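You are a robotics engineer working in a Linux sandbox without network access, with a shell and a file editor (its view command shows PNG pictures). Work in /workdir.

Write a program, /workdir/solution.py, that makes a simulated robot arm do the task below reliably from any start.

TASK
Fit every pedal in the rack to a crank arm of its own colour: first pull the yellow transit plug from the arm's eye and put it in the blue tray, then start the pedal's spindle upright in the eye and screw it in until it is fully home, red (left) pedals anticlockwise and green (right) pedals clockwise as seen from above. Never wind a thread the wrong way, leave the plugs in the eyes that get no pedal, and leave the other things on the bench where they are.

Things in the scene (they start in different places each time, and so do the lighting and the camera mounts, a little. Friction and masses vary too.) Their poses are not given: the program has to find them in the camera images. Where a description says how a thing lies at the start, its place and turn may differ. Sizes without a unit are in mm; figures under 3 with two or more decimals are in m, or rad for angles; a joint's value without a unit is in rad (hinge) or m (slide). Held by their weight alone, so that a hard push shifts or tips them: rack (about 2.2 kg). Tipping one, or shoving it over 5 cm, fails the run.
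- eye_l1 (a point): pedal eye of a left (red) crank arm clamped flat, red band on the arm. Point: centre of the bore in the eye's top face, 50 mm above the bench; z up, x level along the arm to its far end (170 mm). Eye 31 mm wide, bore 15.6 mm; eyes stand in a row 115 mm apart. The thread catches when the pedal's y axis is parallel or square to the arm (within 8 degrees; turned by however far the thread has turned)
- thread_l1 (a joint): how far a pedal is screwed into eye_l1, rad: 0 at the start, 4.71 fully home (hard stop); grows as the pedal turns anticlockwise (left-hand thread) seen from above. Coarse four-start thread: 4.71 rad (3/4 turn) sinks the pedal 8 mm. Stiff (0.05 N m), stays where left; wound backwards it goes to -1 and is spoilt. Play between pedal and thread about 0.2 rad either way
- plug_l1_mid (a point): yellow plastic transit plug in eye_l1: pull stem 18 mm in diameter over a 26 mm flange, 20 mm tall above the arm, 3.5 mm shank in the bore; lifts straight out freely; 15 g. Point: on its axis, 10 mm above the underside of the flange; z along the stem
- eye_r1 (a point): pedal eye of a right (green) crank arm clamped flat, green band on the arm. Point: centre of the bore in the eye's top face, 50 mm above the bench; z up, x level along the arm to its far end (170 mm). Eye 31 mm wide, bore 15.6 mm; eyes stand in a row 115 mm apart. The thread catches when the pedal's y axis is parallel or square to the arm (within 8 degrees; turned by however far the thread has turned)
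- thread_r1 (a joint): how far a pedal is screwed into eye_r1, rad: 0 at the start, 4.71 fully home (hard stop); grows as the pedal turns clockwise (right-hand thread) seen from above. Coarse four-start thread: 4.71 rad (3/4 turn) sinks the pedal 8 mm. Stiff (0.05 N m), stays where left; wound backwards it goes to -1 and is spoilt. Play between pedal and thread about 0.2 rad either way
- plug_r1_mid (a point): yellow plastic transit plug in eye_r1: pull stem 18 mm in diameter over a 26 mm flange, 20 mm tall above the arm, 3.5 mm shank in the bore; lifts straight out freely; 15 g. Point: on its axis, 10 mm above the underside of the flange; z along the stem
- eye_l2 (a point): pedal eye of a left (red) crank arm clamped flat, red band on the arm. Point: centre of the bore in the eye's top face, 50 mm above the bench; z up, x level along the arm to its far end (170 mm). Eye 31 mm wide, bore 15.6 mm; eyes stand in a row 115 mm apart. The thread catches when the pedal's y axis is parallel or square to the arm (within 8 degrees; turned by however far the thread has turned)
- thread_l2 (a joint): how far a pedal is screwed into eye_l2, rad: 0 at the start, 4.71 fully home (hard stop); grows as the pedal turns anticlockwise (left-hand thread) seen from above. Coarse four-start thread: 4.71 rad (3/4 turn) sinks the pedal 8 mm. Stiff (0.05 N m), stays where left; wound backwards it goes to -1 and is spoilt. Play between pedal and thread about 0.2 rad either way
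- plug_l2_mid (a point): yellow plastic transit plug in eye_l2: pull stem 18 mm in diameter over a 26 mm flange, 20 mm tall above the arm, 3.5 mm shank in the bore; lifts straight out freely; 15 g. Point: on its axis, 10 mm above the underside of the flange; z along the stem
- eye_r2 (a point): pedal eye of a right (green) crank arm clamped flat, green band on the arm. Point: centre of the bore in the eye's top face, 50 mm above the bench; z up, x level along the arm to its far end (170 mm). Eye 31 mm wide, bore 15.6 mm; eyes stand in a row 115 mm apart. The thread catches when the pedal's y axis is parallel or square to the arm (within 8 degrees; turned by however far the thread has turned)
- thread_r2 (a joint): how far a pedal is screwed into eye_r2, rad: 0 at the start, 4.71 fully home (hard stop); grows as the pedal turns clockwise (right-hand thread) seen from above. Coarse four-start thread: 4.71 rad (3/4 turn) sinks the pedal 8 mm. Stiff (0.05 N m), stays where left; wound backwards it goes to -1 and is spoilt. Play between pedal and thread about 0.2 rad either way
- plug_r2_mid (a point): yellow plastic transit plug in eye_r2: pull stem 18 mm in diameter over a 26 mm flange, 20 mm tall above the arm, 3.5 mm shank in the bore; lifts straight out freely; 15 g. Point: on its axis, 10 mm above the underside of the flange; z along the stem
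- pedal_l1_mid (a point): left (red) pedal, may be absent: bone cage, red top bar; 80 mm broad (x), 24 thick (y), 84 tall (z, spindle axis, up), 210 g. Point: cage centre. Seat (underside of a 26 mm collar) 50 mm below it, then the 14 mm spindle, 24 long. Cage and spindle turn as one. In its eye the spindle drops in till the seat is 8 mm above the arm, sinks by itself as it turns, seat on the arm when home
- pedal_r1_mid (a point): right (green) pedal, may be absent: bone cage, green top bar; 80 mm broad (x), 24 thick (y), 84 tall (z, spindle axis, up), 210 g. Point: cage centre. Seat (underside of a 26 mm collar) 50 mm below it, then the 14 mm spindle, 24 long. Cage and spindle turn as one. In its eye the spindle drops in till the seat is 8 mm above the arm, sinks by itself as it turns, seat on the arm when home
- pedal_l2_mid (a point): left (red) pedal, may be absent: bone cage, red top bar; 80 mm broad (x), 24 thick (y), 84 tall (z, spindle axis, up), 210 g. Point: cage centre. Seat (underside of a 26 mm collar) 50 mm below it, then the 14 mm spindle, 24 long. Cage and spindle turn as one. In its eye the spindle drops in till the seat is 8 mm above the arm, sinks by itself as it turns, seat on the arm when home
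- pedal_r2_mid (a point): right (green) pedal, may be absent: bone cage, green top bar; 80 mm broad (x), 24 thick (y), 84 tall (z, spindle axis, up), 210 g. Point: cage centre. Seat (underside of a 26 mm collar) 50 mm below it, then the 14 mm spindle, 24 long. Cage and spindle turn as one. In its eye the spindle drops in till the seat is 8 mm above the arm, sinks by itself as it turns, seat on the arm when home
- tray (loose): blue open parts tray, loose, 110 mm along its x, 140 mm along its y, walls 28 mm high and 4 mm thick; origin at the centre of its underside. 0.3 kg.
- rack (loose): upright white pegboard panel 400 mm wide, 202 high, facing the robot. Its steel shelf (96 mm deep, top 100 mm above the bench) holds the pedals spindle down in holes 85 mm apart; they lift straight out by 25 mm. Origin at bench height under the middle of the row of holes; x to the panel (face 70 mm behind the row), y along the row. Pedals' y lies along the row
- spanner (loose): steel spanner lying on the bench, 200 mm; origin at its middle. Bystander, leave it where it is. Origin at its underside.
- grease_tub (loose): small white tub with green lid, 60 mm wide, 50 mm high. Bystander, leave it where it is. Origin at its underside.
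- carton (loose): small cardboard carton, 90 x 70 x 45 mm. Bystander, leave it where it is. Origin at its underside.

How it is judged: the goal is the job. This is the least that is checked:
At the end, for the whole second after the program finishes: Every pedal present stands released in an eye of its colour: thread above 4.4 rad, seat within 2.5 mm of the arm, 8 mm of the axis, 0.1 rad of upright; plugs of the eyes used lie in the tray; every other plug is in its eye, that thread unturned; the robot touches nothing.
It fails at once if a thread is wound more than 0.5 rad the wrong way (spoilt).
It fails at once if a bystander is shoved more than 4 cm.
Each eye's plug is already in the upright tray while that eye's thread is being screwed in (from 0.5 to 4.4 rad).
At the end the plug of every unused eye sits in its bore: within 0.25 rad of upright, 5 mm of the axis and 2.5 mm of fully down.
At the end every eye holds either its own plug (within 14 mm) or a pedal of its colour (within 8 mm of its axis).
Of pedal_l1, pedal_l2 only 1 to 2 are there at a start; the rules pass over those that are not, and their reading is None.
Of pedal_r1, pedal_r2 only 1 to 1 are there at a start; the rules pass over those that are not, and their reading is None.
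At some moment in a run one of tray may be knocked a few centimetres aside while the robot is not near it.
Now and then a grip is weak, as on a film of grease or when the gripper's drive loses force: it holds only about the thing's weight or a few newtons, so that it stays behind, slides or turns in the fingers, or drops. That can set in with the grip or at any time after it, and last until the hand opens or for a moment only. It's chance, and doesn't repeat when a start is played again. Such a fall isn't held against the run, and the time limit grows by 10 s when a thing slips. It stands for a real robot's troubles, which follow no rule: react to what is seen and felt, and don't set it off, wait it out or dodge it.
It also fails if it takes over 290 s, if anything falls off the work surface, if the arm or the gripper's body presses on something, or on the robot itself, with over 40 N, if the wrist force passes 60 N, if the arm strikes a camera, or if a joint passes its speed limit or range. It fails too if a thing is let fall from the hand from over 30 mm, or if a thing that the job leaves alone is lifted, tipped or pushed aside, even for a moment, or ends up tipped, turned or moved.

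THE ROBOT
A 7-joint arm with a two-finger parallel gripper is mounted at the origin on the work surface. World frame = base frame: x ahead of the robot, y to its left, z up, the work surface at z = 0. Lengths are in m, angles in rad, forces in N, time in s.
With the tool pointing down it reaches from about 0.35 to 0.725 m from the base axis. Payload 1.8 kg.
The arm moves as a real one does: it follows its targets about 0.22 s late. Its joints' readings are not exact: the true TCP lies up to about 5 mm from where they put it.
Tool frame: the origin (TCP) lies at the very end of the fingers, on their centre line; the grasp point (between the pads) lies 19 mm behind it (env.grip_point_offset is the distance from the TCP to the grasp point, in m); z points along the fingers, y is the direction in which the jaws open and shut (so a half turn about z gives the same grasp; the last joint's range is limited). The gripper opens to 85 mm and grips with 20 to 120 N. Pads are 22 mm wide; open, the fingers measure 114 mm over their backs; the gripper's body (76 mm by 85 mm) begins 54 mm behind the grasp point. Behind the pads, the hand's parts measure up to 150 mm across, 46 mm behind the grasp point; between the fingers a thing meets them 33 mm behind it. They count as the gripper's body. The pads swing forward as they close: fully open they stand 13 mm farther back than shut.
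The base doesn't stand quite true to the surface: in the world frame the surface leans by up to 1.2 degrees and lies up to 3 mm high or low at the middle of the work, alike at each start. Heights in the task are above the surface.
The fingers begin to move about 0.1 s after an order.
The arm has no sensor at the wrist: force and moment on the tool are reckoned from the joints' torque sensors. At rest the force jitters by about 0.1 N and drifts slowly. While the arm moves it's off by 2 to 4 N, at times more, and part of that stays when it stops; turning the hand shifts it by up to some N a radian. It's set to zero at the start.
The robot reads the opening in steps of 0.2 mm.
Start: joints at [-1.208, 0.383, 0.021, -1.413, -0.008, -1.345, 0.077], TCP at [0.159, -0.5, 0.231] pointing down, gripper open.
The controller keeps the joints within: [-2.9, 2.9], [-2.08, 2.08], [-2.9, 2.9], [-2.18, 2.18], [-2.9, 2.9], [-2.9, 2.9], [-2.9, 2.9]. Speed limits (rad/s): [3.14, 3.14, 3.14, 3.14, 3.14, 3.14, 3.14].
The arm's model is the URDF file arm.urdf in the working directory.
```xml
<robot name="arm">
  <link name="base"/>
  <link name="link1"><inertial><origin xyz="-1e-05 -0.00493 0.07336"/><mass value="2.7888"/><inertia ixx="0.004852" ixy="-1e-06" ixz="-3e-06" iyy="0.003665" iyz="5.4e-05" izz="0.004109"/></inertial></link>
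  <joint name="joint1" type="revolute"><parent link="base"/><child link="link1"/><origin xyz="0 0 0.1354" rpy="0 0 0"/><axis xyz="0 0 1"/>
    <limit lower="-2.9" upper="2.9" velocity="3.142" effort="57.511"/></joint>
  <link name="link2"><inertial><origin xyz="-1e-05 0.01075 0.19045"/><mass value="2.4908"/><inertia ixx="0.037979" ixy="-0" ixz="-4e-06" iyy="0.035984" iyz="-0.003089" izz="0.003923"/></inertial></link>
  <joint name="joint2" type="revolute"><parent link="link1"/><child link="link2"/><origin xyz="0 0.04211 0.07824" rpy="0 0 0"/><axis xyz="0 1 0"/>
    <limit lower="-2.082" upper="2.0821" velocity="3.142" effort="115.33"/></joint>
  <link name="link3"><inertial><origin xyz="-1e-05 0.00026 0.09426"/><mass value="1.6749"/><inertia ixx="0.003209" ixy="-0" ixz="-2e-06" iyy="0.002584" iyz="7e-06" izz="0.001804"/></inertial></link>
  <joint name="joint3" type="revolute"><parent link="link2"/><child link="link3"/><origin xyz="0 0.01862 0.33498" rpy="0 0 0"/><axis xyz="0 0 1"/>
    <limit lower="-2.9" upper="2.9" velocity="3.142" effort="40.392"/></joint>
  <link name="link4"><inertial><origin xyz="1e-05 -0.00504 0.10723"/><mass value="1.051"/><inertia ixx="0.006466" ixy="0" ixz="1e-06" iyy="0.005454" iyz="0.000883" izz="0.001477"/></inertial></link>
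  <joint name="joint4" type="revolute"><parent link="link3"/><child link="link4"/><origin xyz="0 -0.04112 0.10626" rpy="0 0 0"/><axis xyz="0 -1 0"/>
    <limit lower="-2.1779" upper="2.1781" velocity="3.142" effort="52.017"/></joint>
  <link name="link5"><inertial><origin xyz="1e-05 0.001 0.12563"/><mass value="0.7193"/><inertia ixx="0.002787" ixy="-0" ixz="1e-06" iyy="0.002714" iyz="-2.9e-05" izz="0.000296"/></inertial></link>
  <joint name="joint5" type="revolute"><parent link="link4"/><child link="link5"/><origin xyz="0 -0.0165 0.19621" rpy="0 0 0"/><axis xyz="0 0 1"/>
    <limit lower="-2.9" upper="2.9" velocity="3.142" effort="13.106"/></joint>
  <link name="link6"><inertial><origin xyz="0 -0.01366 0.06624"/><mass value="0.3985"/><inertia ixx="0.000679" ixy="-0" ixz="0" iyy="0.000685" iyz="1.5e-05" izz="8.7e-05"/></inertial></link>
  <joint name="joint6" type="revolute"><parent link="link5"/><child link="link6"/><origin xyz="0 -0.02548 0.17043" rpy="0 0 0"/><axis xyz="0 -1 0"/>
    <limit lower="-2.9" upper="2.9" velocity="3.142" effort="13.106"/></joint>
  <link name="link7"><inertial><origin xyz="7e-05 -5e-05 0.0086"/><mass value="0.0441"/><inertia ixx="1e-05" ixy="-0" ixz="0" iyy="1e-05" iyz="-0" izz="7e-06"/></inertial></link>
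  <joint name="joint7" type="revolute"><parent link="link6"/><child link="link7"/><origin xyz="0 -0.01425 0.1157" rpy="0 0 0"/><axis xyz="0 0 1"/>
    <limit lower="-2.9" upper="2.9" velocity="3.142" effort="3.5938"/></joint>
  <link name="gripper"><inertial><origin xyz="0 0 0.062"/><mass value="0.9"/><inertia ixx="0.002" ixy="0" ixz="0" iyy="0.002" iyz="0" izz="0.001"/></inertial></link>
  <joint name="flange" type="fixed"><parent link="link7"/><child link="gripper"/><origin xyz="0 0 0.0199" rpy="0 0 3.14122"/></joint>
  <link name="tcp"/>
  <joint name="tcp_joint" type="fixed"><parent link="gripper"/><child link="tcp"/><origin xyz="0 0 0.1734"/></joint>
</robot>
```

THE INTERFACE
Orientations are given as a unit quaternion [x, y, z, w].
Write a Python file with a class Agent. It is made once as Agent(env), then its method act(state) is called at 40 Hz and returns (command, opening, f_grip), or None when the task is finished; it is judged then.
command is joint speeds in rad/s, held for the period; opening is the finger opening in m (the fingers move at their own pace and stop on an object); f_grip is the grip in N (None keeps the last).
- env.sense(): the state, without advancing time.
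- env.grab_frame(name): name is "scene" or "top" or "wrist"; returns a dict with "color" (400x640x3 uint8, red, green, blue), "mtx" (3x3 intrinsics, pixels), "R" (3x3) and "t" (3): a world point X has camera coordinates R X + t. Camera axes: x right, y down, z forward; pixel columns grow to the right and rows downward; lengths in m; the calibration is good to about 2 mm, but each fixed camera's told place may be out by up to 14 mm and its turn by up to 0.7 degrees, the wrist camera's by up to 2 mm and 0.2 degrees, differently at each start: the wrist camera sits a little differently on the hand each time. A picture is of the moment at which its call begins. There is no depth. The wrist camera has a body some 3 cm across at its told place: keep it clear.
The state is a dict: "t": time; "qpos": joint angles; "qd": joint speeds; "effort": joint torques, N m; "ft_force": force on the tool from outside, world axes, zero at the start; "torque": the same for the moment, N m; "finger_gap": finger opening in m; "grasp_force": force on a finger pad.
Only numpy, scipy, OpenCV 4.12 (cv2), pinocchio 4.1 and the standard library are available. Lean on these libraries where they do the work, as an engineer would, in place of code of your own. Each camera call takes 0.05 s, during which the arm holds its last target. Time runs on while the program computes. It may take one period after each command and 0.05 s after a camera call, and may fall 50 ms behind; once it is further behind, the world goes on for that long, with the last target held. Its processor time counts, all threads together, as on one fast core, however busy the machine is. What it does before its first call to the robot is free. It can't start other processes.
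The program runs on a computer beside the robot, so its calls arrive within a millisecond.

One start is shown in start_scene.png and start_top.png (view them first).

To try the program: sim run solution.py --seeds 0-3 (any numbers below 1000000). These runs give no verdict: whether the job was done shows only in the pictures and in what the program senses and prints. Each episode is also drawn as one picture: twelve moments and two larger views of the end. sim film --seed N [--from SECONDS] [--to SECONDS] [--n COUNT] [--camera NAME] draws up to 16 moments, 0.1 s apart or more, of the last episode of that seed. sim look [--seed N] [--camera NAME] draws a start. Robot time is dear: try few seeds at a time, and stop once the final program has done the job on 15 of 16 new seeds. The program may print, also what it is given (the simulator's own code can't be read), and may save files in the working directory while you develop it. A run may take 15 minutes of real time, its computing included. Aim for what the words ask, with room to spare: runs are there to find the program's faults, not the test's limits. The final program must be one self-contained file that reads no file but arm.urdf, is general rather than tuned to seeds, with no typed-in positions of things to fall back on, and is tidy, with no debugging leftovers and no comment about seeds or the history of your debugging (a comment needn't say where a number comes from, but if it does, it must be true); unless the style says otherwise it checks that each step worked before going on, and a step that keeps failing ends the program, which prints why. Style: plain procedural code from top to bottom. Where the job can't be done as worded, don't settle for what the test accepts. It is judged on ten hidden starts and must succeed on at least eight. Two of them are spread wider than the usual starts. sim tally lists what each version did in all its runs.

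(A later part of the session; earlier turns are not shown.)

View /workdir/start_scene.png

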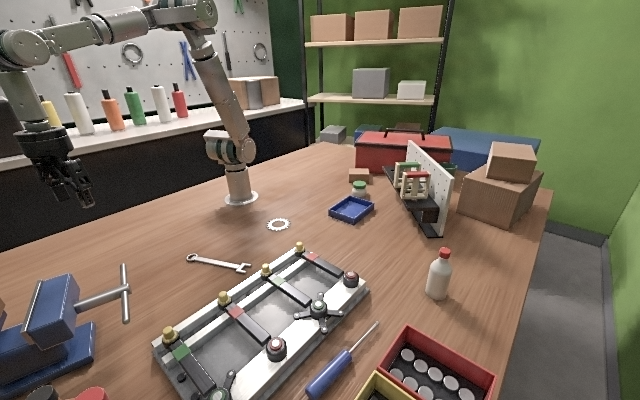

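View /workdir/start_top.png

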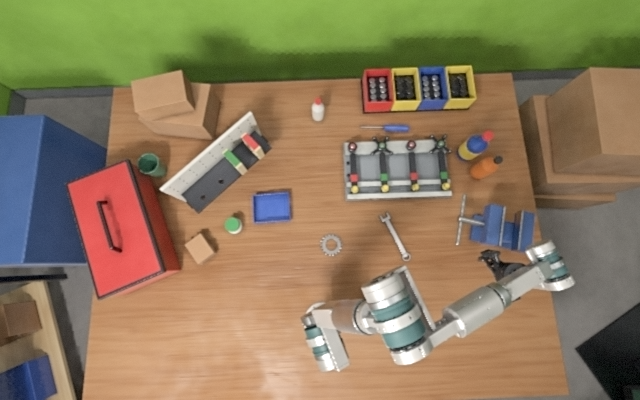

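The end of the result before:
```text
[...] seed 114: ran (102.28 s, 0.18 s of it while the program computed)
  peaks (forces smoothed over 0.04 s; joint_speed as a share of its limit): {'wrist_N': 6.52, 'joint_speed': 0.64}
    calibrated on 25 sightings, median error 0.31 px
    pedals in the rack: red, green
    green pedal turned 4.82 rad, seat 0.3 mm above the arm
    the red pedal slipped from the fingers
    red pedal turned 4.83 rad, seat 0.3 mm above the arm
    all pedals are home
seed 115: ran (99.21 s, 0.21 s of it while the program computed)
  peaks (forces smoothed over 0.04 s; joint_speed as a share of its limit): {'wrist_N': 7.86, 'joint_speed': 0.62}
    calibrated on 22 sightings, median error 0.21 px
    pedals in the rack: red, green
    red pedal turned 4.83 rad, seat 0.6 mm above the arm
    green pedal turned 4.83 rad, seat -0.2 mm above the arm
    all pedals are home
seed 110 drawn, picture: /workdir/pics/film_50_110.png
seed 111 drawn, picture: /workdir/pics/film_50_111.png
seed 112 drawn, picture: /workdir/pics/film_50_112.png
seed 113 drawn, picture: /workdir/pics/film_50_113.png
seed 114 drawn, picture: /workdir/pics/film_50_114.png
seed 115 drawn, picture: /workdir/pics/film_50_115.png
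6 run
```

```bash
cd /workdir && sim run solution.py --seeds 116-120 | tee dev/final2.txt | grep -v "plug of a\|printed\|turned [123]\|drawn"
```

```text
seed 116: ran (144.22 s, 0.2 s of it while the program computed)
  peaks (forces smoothed over 0.04 s; joint_speed as a share of its limit): {'wrist_N': 8.49, 'joint_speed': 0.63}
    calibrated on 27 sightings, median error 0.25 px
    pedals in the rack: red, green, red
    the red pedal slipped from the fingers
    red pedal turned 4.82 rad, seat 0.8 mm above the arm
    red pedal turned 4.82 rad, seat 1.0 mm above the arm
    green pedal turned 4.82 rad, seat 0.5 mm above the arm
    all pedals are home
seed 117: ran (97.37 s, 0.15 s of it while the program computed)
  peaks (forces smoothed over 0.04 s; joint_speed as a share of its limit): {'wrist_N': 8.43, 'joint_speed': 0.62}
    calibrated on 22 sightings, median error 0.20 px
    pedals in the rack: red, green
    green pedal turned 4.82 rad, seat 1.0 mm above the arm
    red pedal turned 4.83 rad, seat 0.8 mm above the arm
    all pedals are home
seed 118: ran (97.24 s, 0.19 s of it while the program computed)
  peaks (forces smoothed over 0.04 s; joint_speed as a share of its limit): {'wrist_N': 7.52, 'joint_speed': 0.62}
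    calibrated on 27 sightings, median error 0.24 px
    pedals in the rack: red, green
    green pedal turned 4.84 rad, seat 1.0 mm above the arm
    red pedal turned 4.84 rad, seat 0.7 mm above the arm
    all pedals are home
seed 119: ran (146.72 s, 0.17 s of it while the program computed)
  peaks (forces smoothed over 0.04 s; joint_speed as a share of its limit): {'wrist_N': 7.37, 'joint_speed': 0.65}
    calibrated on 26 sightings, median error 0.19 px
    pedals in the rack: red, red, green
    red pedal turned 4.84 rad, seat 0.7 mm above the arm
    red pedal turned 4.83 rad, seat 0.9 mm above the arm
    green pedal turned 4.84 rad, seat 0.2 mm above the arm
    all pedals are home
seed 120: ran (97.85 s, 0.17 s of it while the program computed)
  peaks (forces smoothed over 0.04 s; joint_speed as a share of its limit): {'wrist_N': 6.02, 'joint_speed': 0.62}
    calibrated on 27 sightings, median error 0.23 px
    pedals in the rack: red, green
    green pedal turned 4.83 rad, seat 1.0 mm above the arm
    red pedal turned 4.82 rad, seat 0.4 mm above the arm
    all pedals are home
5 run
```

```bash
cd /workdir && sim run solution.py --seeds 121-125 | tee dev/final3.txt | grep -v "plug of a\|printed\|turned [123]\|drawn"; sim tally | tail -6; python - <<'EOF'
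import cv2,glob,numpy as np
I=[]
for s in range(110,126):
    i=cv2.imread(glob.glob(f'/workdir/pics/film_*_{s}.png')[-1])
    a=cv2.resize(i[450:675,900:1200][40:225,30:250],(357,300),interpolation=cv2.INTER_CUBIC);b=cv2.resize(i[675:,600:][110:290,110:470],(600,300),interpolation=cv2.INTER_CUBIC)
    c=np.hstack([a,b]);cv2.putText(c,str(s),(5,25),0,.9,(0,255,255),2);I.append(c)
for k,n in ((0,'m.png'),(8,'m2.png')): cv2.imwrite('/workdir/'+n,np.vstack([np.hstack(I[j:j+2]) for j in range(k,k+8,2)]))
EOF
```

View /workdir/m.png

View /workdir/m2.png

```text
seed 121: ran (101.97 s, 0.23 s of it while the program computed)
  peaks (forces smoothed over 0.04 s; joint_speed as a share of its limit): {'wrist_N': 22.93, 'joint_speed': 0.62}
    calibrated on 24 sightings, median error 0.19 px
    pedals in the rack: red, green
    green pedal turned 4.83 rad, seat 0.4 mm above the arm
    the red pedal slipped from the fingers
    red pedal turned 4.84 rad, seat -0.1 mm above the arm
    all pedals are home
seed 122: ran (141.07 s, 0.28 s of it while the program computed)
  peaks (forces smoothed over 0.04 s; joint_speed as a share of its limit): {'wrist_N': 8.38, 'joint_speed': 0.64}
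    calibrated on 24 sightings, median error 0.27 px
    pedals in the rack: red, red, green
    red pedal turned 4.82 rad, seat 1.1 mm above the arm
    red pedal turned 4.83 rad, seat 0.6 mm above the arm
    green pedal turned 4.83 rad, seat -0.2 mm above the arm
    all pedals are home
seed 123: ran (111.92 s, 0.15 s of it while the program computed)
  peaks (forces smoothed over 0.04 s; joint_speed as a share of its limit): {'wrist_N': 7.1, 'joint_speed': 0.62}
    calibrated on 24 sightings, median error 0.21 px
    pedals in the rack: red, green
    the plug slipped from the fingers
    the red pedal slipped from the fingers
    red pedal turned 4.84 rad, seat -0.0 mm above the arm
    green pedal turned 4.85 rad, seat -0.4 mm above the arm
    all pedals are home
seed 124: ran (139.6 s, 0.17 s of it while the program computed)
  peaks (forces smoothed over 0.04 s; joint_speed as a share of its limit): {'wrist_N': 8.9, 'joint_speed': 0.62}
    calibrated on 24 sightings, median error 0.27 px
    pedals in the rack: red, red, green
    red pedal turned 4.84 rad, seat 0.2 mm above the arm
    red pedal turned 4.84 rad, seat 0.2 mm above the arm
    green pedal turned 4.83 rad, seat 0.1 mm above the arm
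    all pedals are home
seed 125: ran (97.62 s, 0.2 s of it while the program computed)
  peaks (forces smoothed over 0.04 s; joint_speed as a share of its limit): {'wrist_N': 6.38, 'joint_speed': 0.62}
    calibrated on 26 sightings, median error 0.32 px
    pedals in the rack: red, green
    green pedal turned 4.83 rad, seat 1.0 mm above the arm
    red pedal turned 4.83 rad, seat 0.3 mm above the arm
    all pedals are home
5 run
version 13, solution.py: 10 runs, on seeds 100-109; peak wrist force 8 N, highest fall 2 mm, largest shift of a thing to be left alone 0 mm
version 14, logged.py: 1 runs, on seeds 106; peak wrist force 10 N, highest fall 2 mm, largest shift of a thing to be left alone 0 mm
version 15, logged.py: 1 runs, on seeds 14; peak wrist force 1 N, highest fall 0 mm, largest shift of a thing to be left alone 0 mm
version 16, logged.py: 1 runs, on seeds 14; peak wrist force 15 N, highest fall 44 mm, largest shift of a thing to be left alone 6 mm
version 17, logged.py: 3 runs, on seeds 215,369,385; peak wrist force 9 N, highest fall 2 mm, largest shift of a thing to be left alone 0 mm
version 18, solution.py as it stands: 16 runs, on seeds 110-125; peak wrist force 23 N, highest fall 2 mm, largest shift of a thing to be left alone 6 mm
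```

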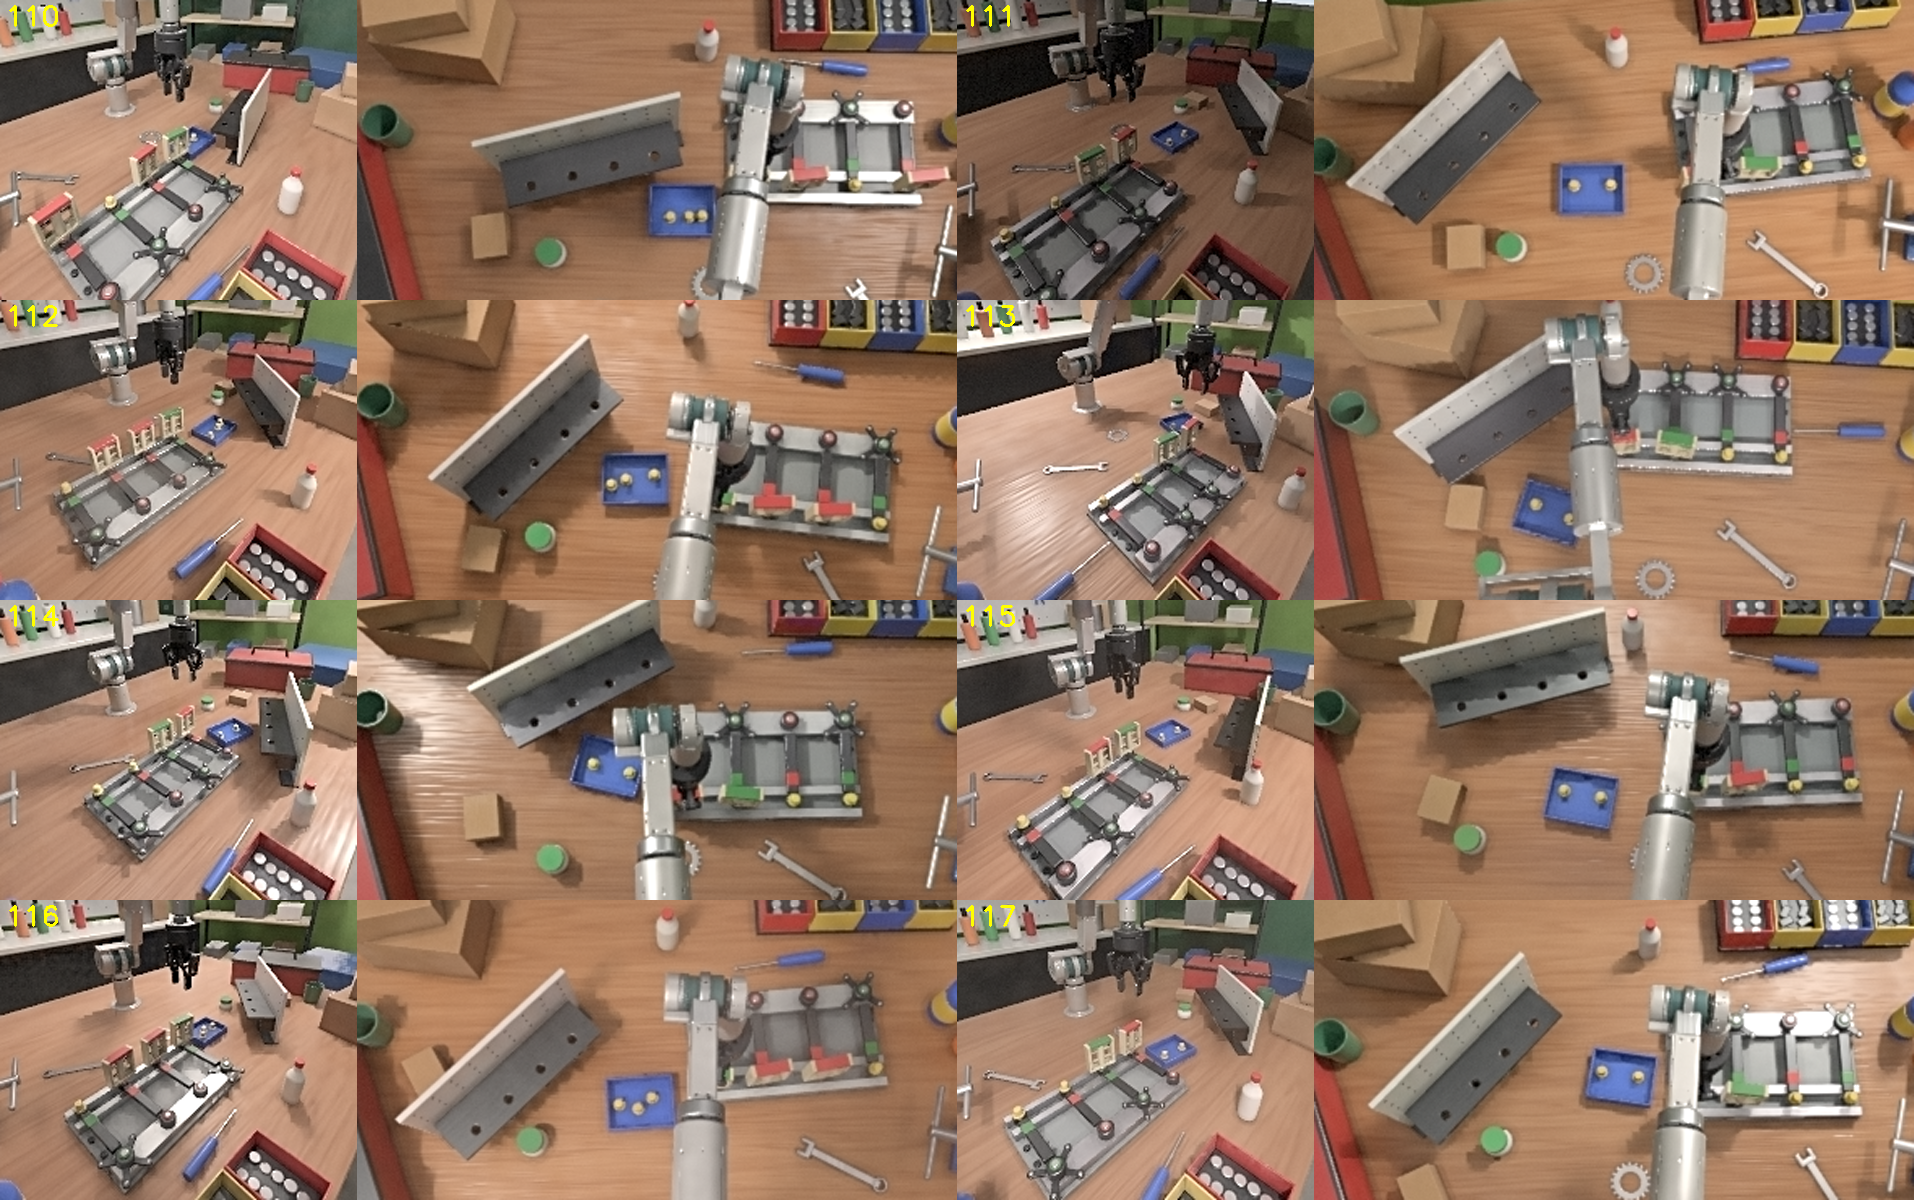

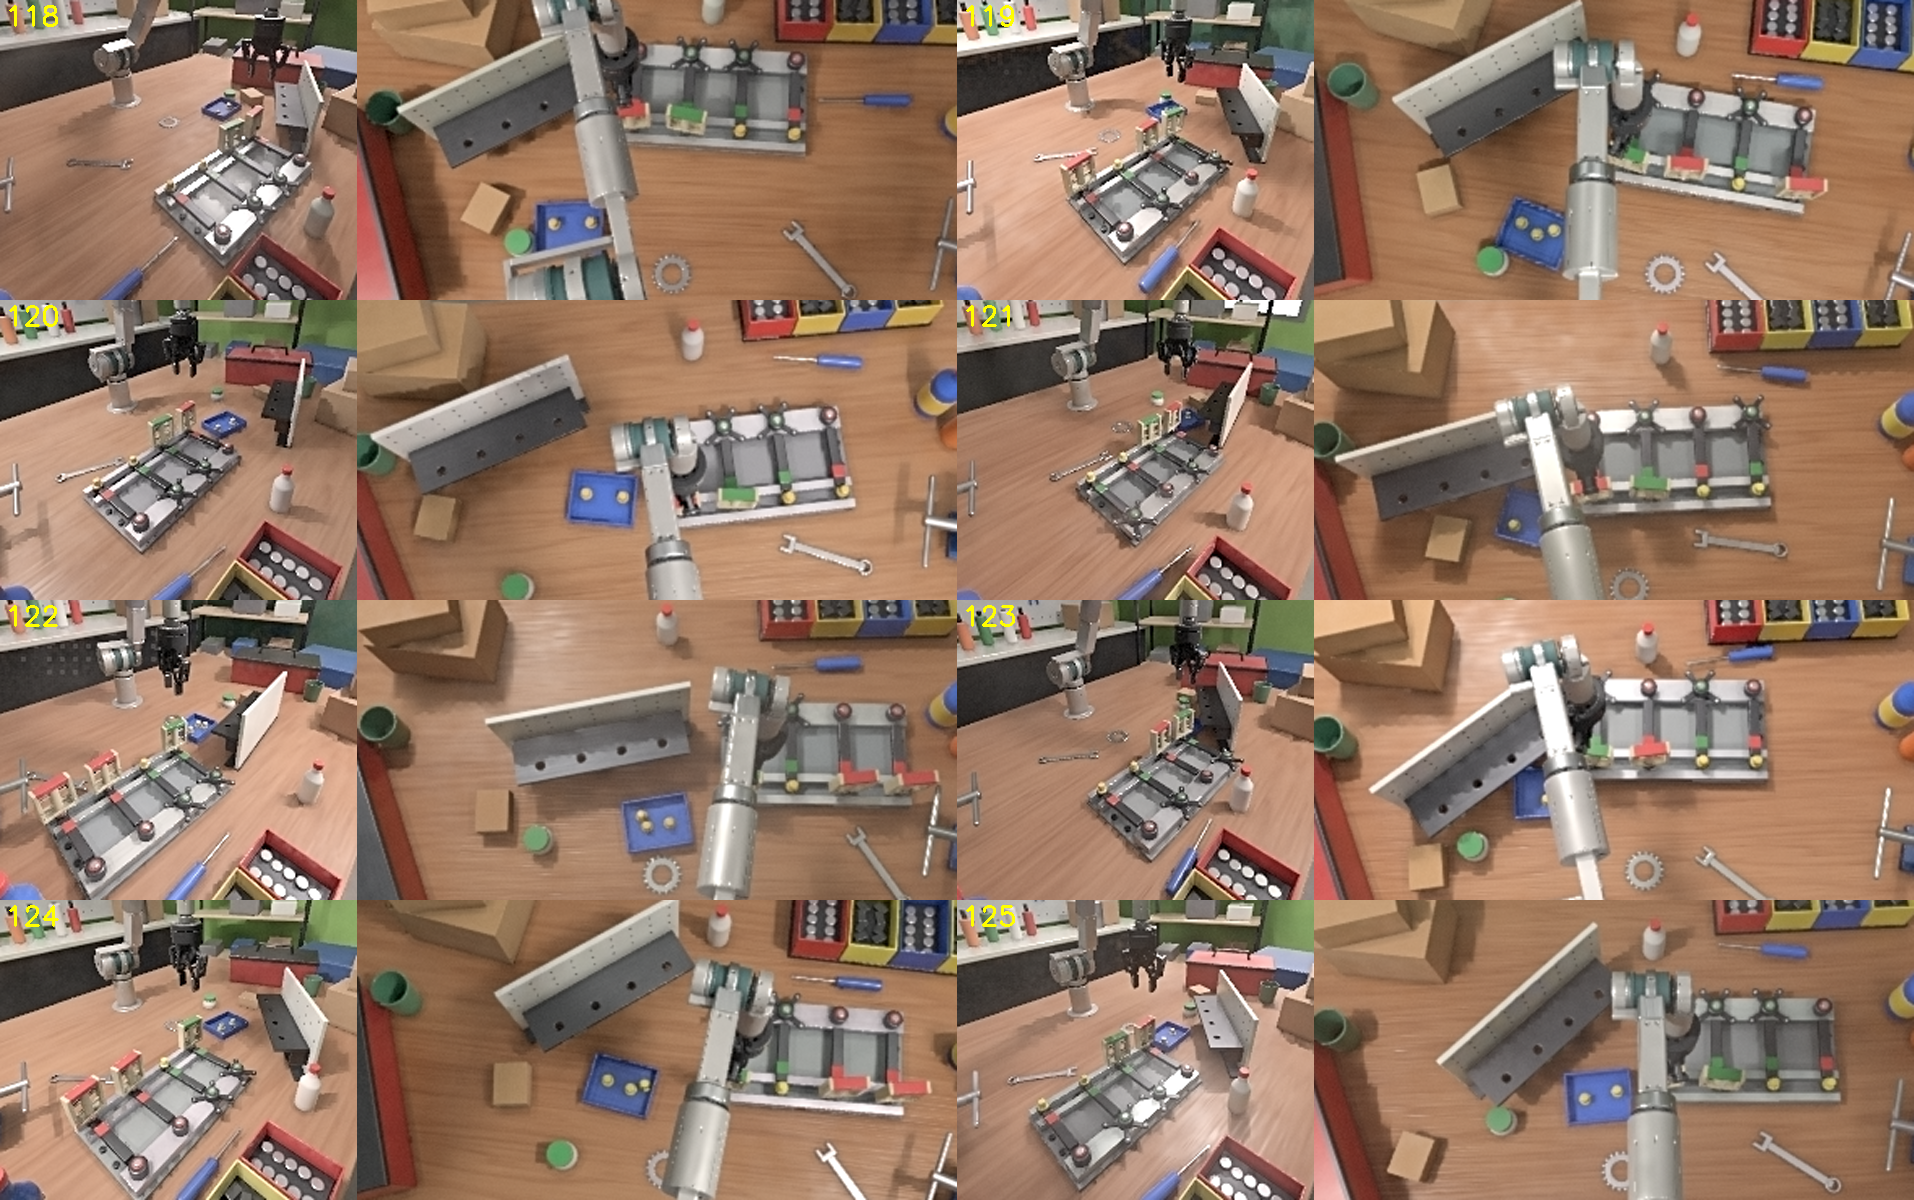

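```bash
cd /workdir && cp pics/film_*_121.png /tmp/b.png; f=$(sim film --seed 121 --from 84 --to 101 --n 16 --camera top | sed -n 's/picture: //p'); cp $f /tmp/a.png
```

View /tmp/b.png

View /tmp/a.png

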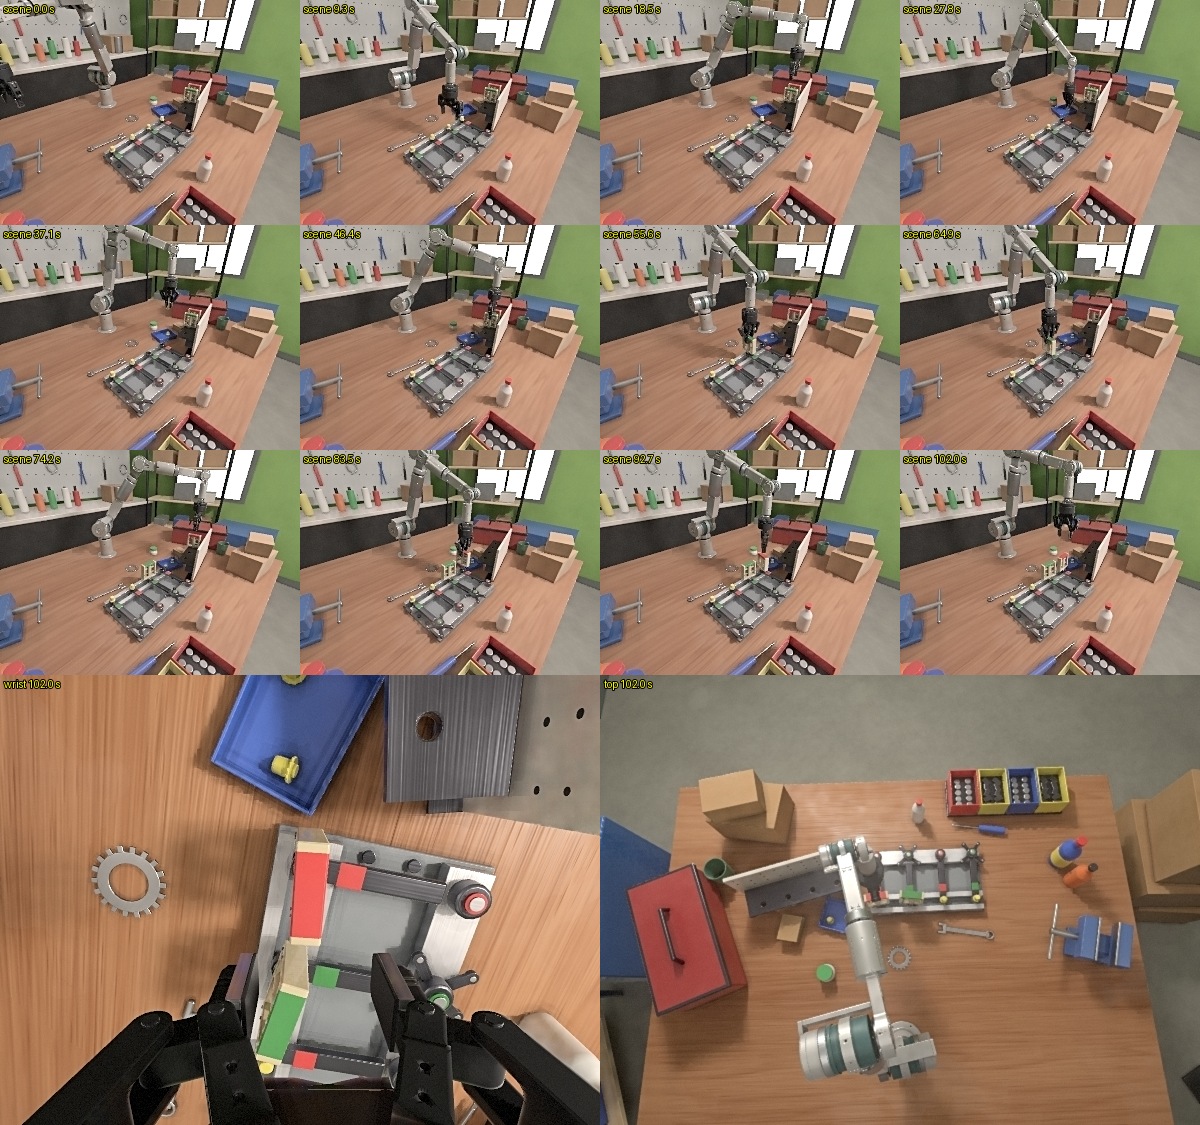

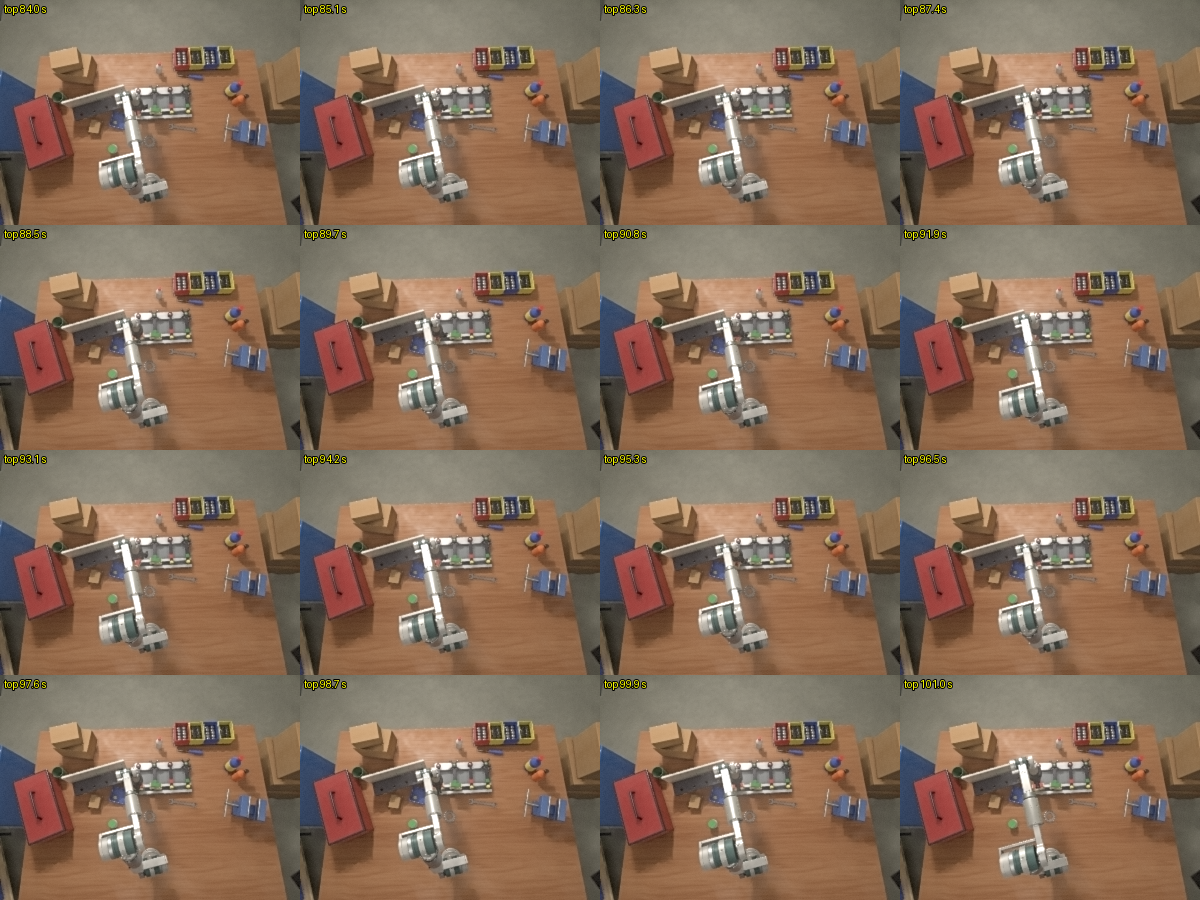

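```bash
cd /workdir && f=$(sim film --seed 121 --from 25.5 --to 30 --n 12 --camera wrist | sed -n 's/picture: //p'); cp $f /tmp/a.png;  f=$(sim film --seed 121 --from 37 --to 42 --n 12 --camera wrist | sed -n 's/picture: //p'); cp $f /tmp/b.png
```

View /tmp/a.png

View /tmp/b.png

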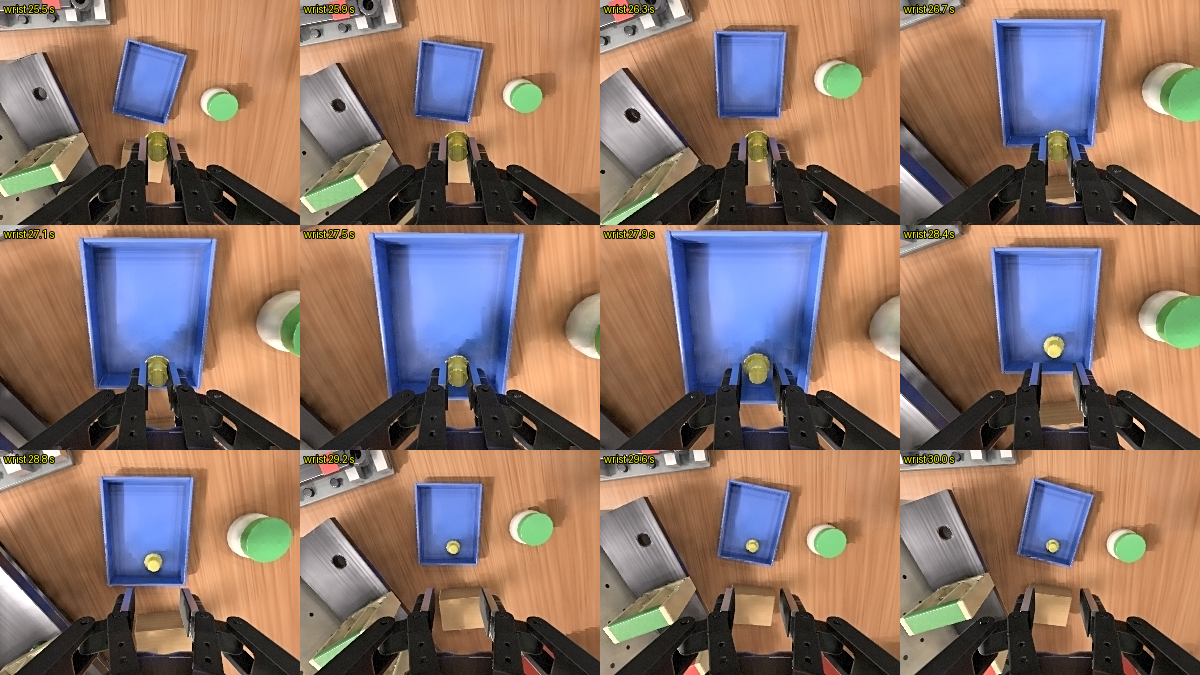

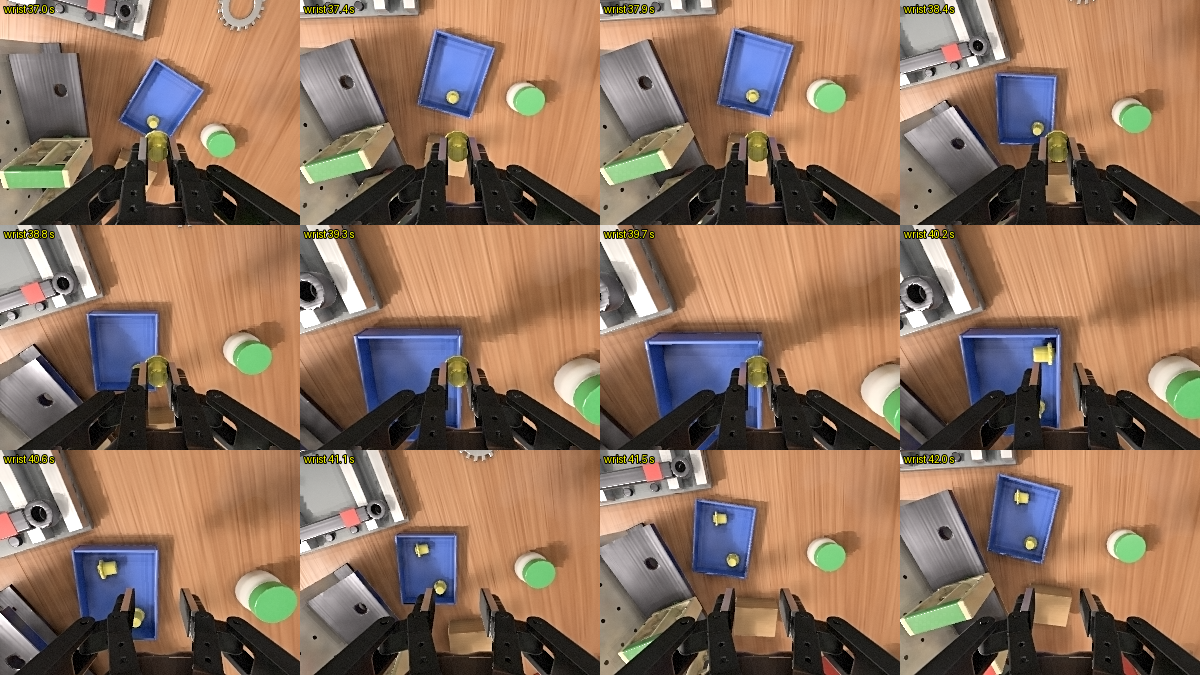

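```bash
cd /workdir && cat > dev/t29.py <<'EOF'
import cv2,glob,subprocess,numpy as np,os,sys
I=[]
for s in range(int(sys.argv[1]),int(sys.argv[2])+1):
    f=subprocess.check_output(f'sim look --seed {s} --camera top',shell=True,text=True).split('picture: ')[1].strip();a=cv2.imread(f);os.remove(f)
    b=cv2.imread(sorted(glob.glob(f'/workdir/pics/film_*_{s}.png'),key=os.path.getmtime)[-1])[675:,600:]
    a=cv2.resize(a,(720,450))[:,60:660]
    g=[cv2.GaussianBlur(cv2.cvtColor(x,cv2.COLOR_BGR2GRAY),(0,0),.8).astype(np.float32) for x in (a,b)]
    M=np.eye(2,3,dtype=np.float32);cv2.findTransformECC(g[0],g[1],M,cv2.MOTION_AFFINE);g1=cv2.warpAffine(g[1],M,(600,450),flags=cv2.WARP_INVERSE_MAP|cv2.INTER_LINEAR)
    c=np.dstack([g[0],g[0],g1*g[0].mean()/g1.mean()]).clip(0,255).astype(np.uint8)[120:330,110:450]
    c=cv2.resize(c,None,fx=1.45,fy=1.45,interpolation=cv2.INTER_CUBIC);cv2.putText(c,str(s),(5,25),0,.9,(0,255,255),2);I.append(c)
I+=[I[0]*0]*(-len(I)%4)
cv2.imwrite('m.png',np.vstack([np.hstack(I[j:j+4]) for j in range(0,len(I),4)]))
EOF
python dev/t29.py 110 125
```

View /workdir/m.png

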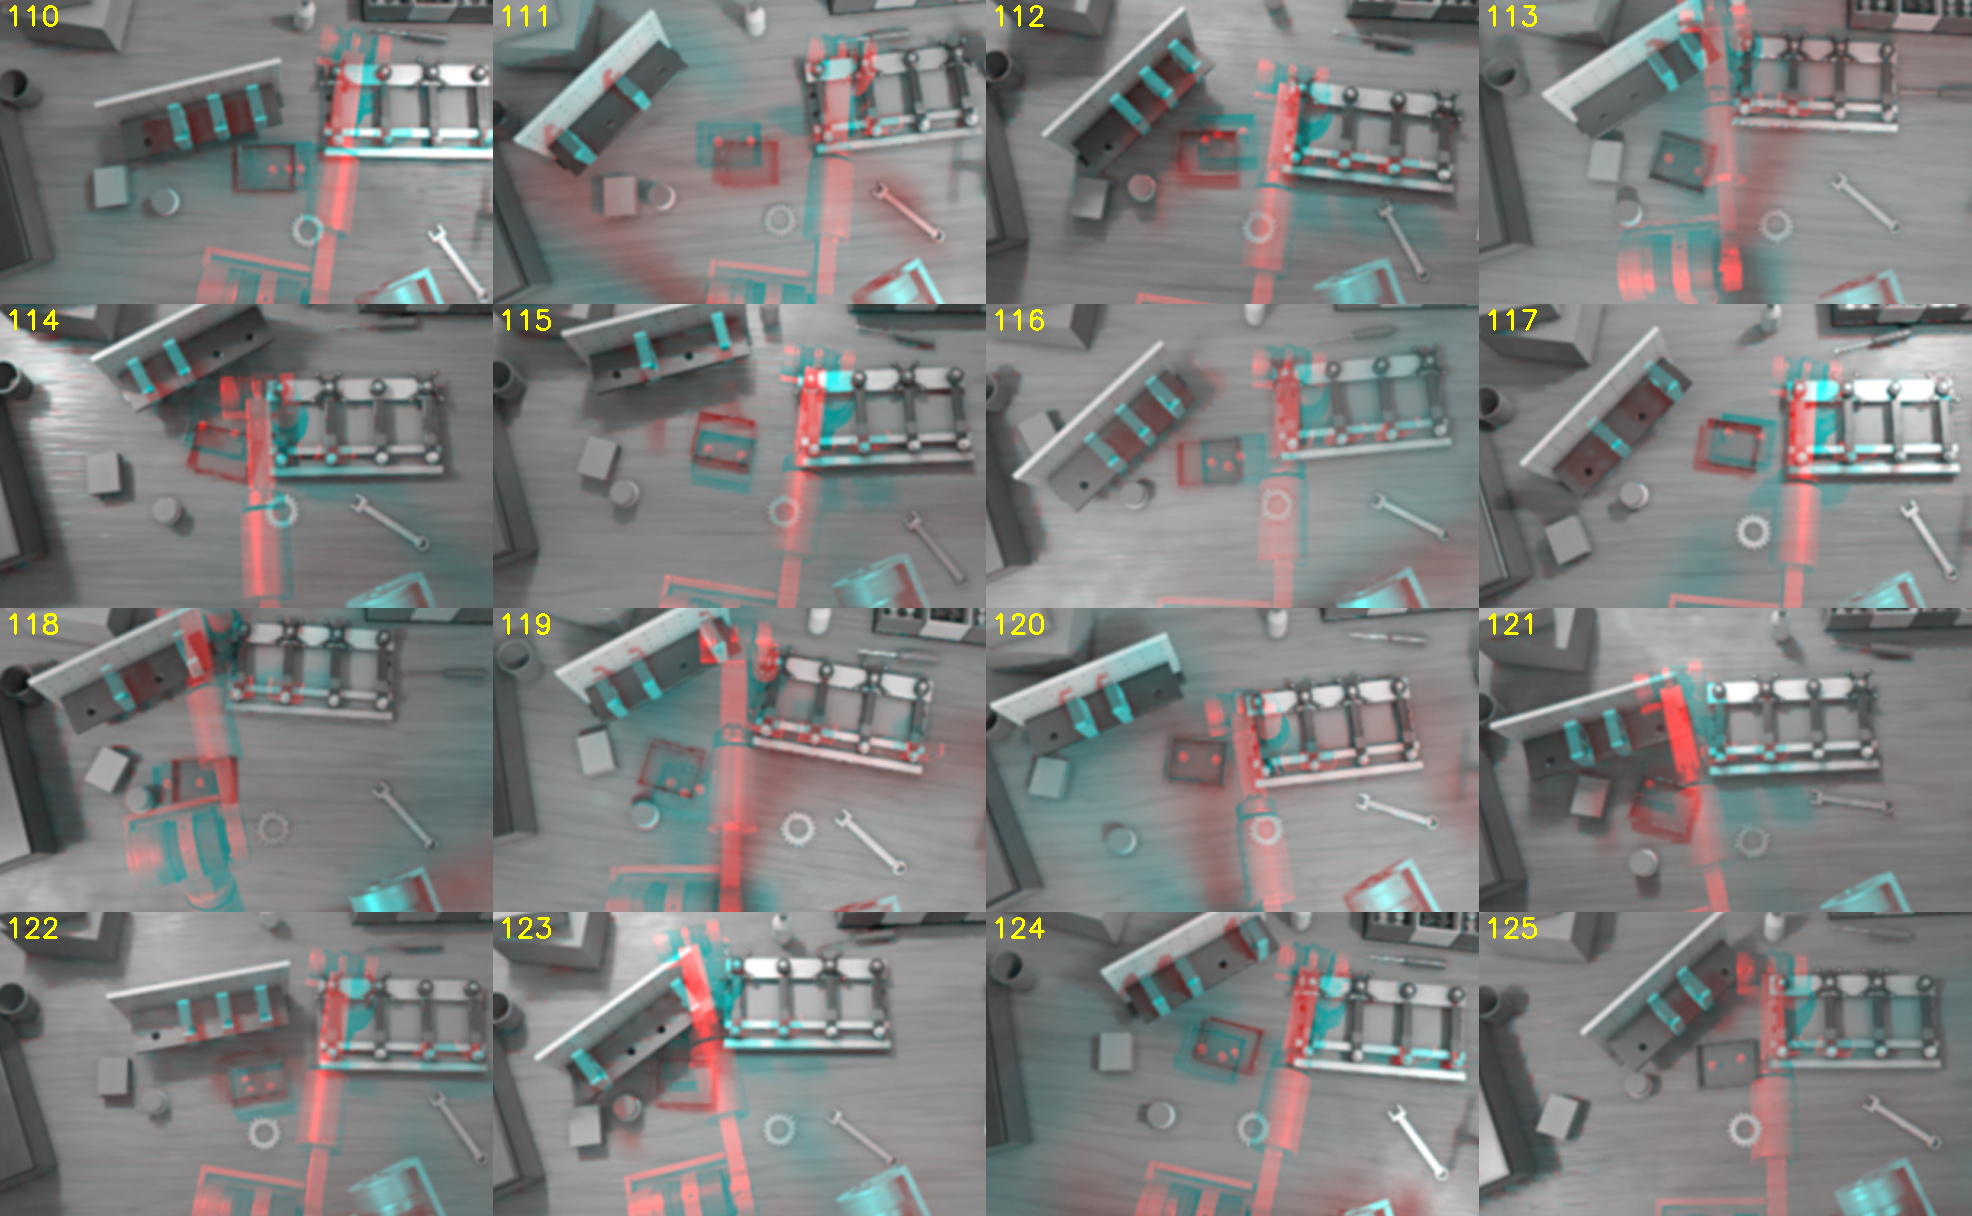

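```bash
cd /workdir && cat > dev/t30.py <<'EOF'
import cv2,glob,subprocess,numpy as np,os,sys
for s in range(110,126):
    f=subprocess.check_output(f'sim look --seed {s} --camera top',shell=True,text=True).split('picture: ')[1].strip();a=cv2.imread(f);os.remove(f)
    b=cv2.imread(sorted(glob.glob(f'/workdir/pics/film_*_{s}.png'),key=os.path.getmtime)[-1])[675:,600:]
    a=cv2.resize(a,(720,450))[:,60:660]
    def tub(i):
        h=cv2.cvtColor(i,cv2.COLOR_BGR2HSV);m=cv2.inRange(h,(45,60,70),(85,255,255));m[:215]=0;m[340:]=0;m[:,:140]=0;m[:,290:]=0
        n,l,st,c=cv2.connectedComponentsWithStats(m);k=1+st[1:,4].argmax();return c[k],st[k,4]
    (p,m),(q,n)=tub(a),tub(b);print(s,((q-p)*3.3).round(1),m,n)
EOF
python dev/t30.py;  f=$(sim film --seed 118 --from 20 --to 50 --n 16 --camera wrist | sed -n 's/picture: //p'); cp $f /tmp/a.png
```

View /tmp/a.png

```text
110 [9.7 9.2] 168 170
111 [8.1 9.1] 155 158
112 [8.2 9.5] 170 181
113 [9.4 8.2] 158 162
114 [7.7 9.3] 187 182
115 [10.2 10.9] 137 143
116 [ 8.5 10.1] 136 144
117 [9.4 9.3] 179 180
118 [ 4.5 10.4] 174 173
119 [ 9.5 15. ] 191 194
120 [10.6  8. ] 181 176
121 [7.8 6.7] 181 179
122 [ 8.1 10. ] 129 134
123 [ 98.9 100.2] 176 168
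124 [7.9 9.4] 179 184
125 [ 8.2 11.4] 113 113
```

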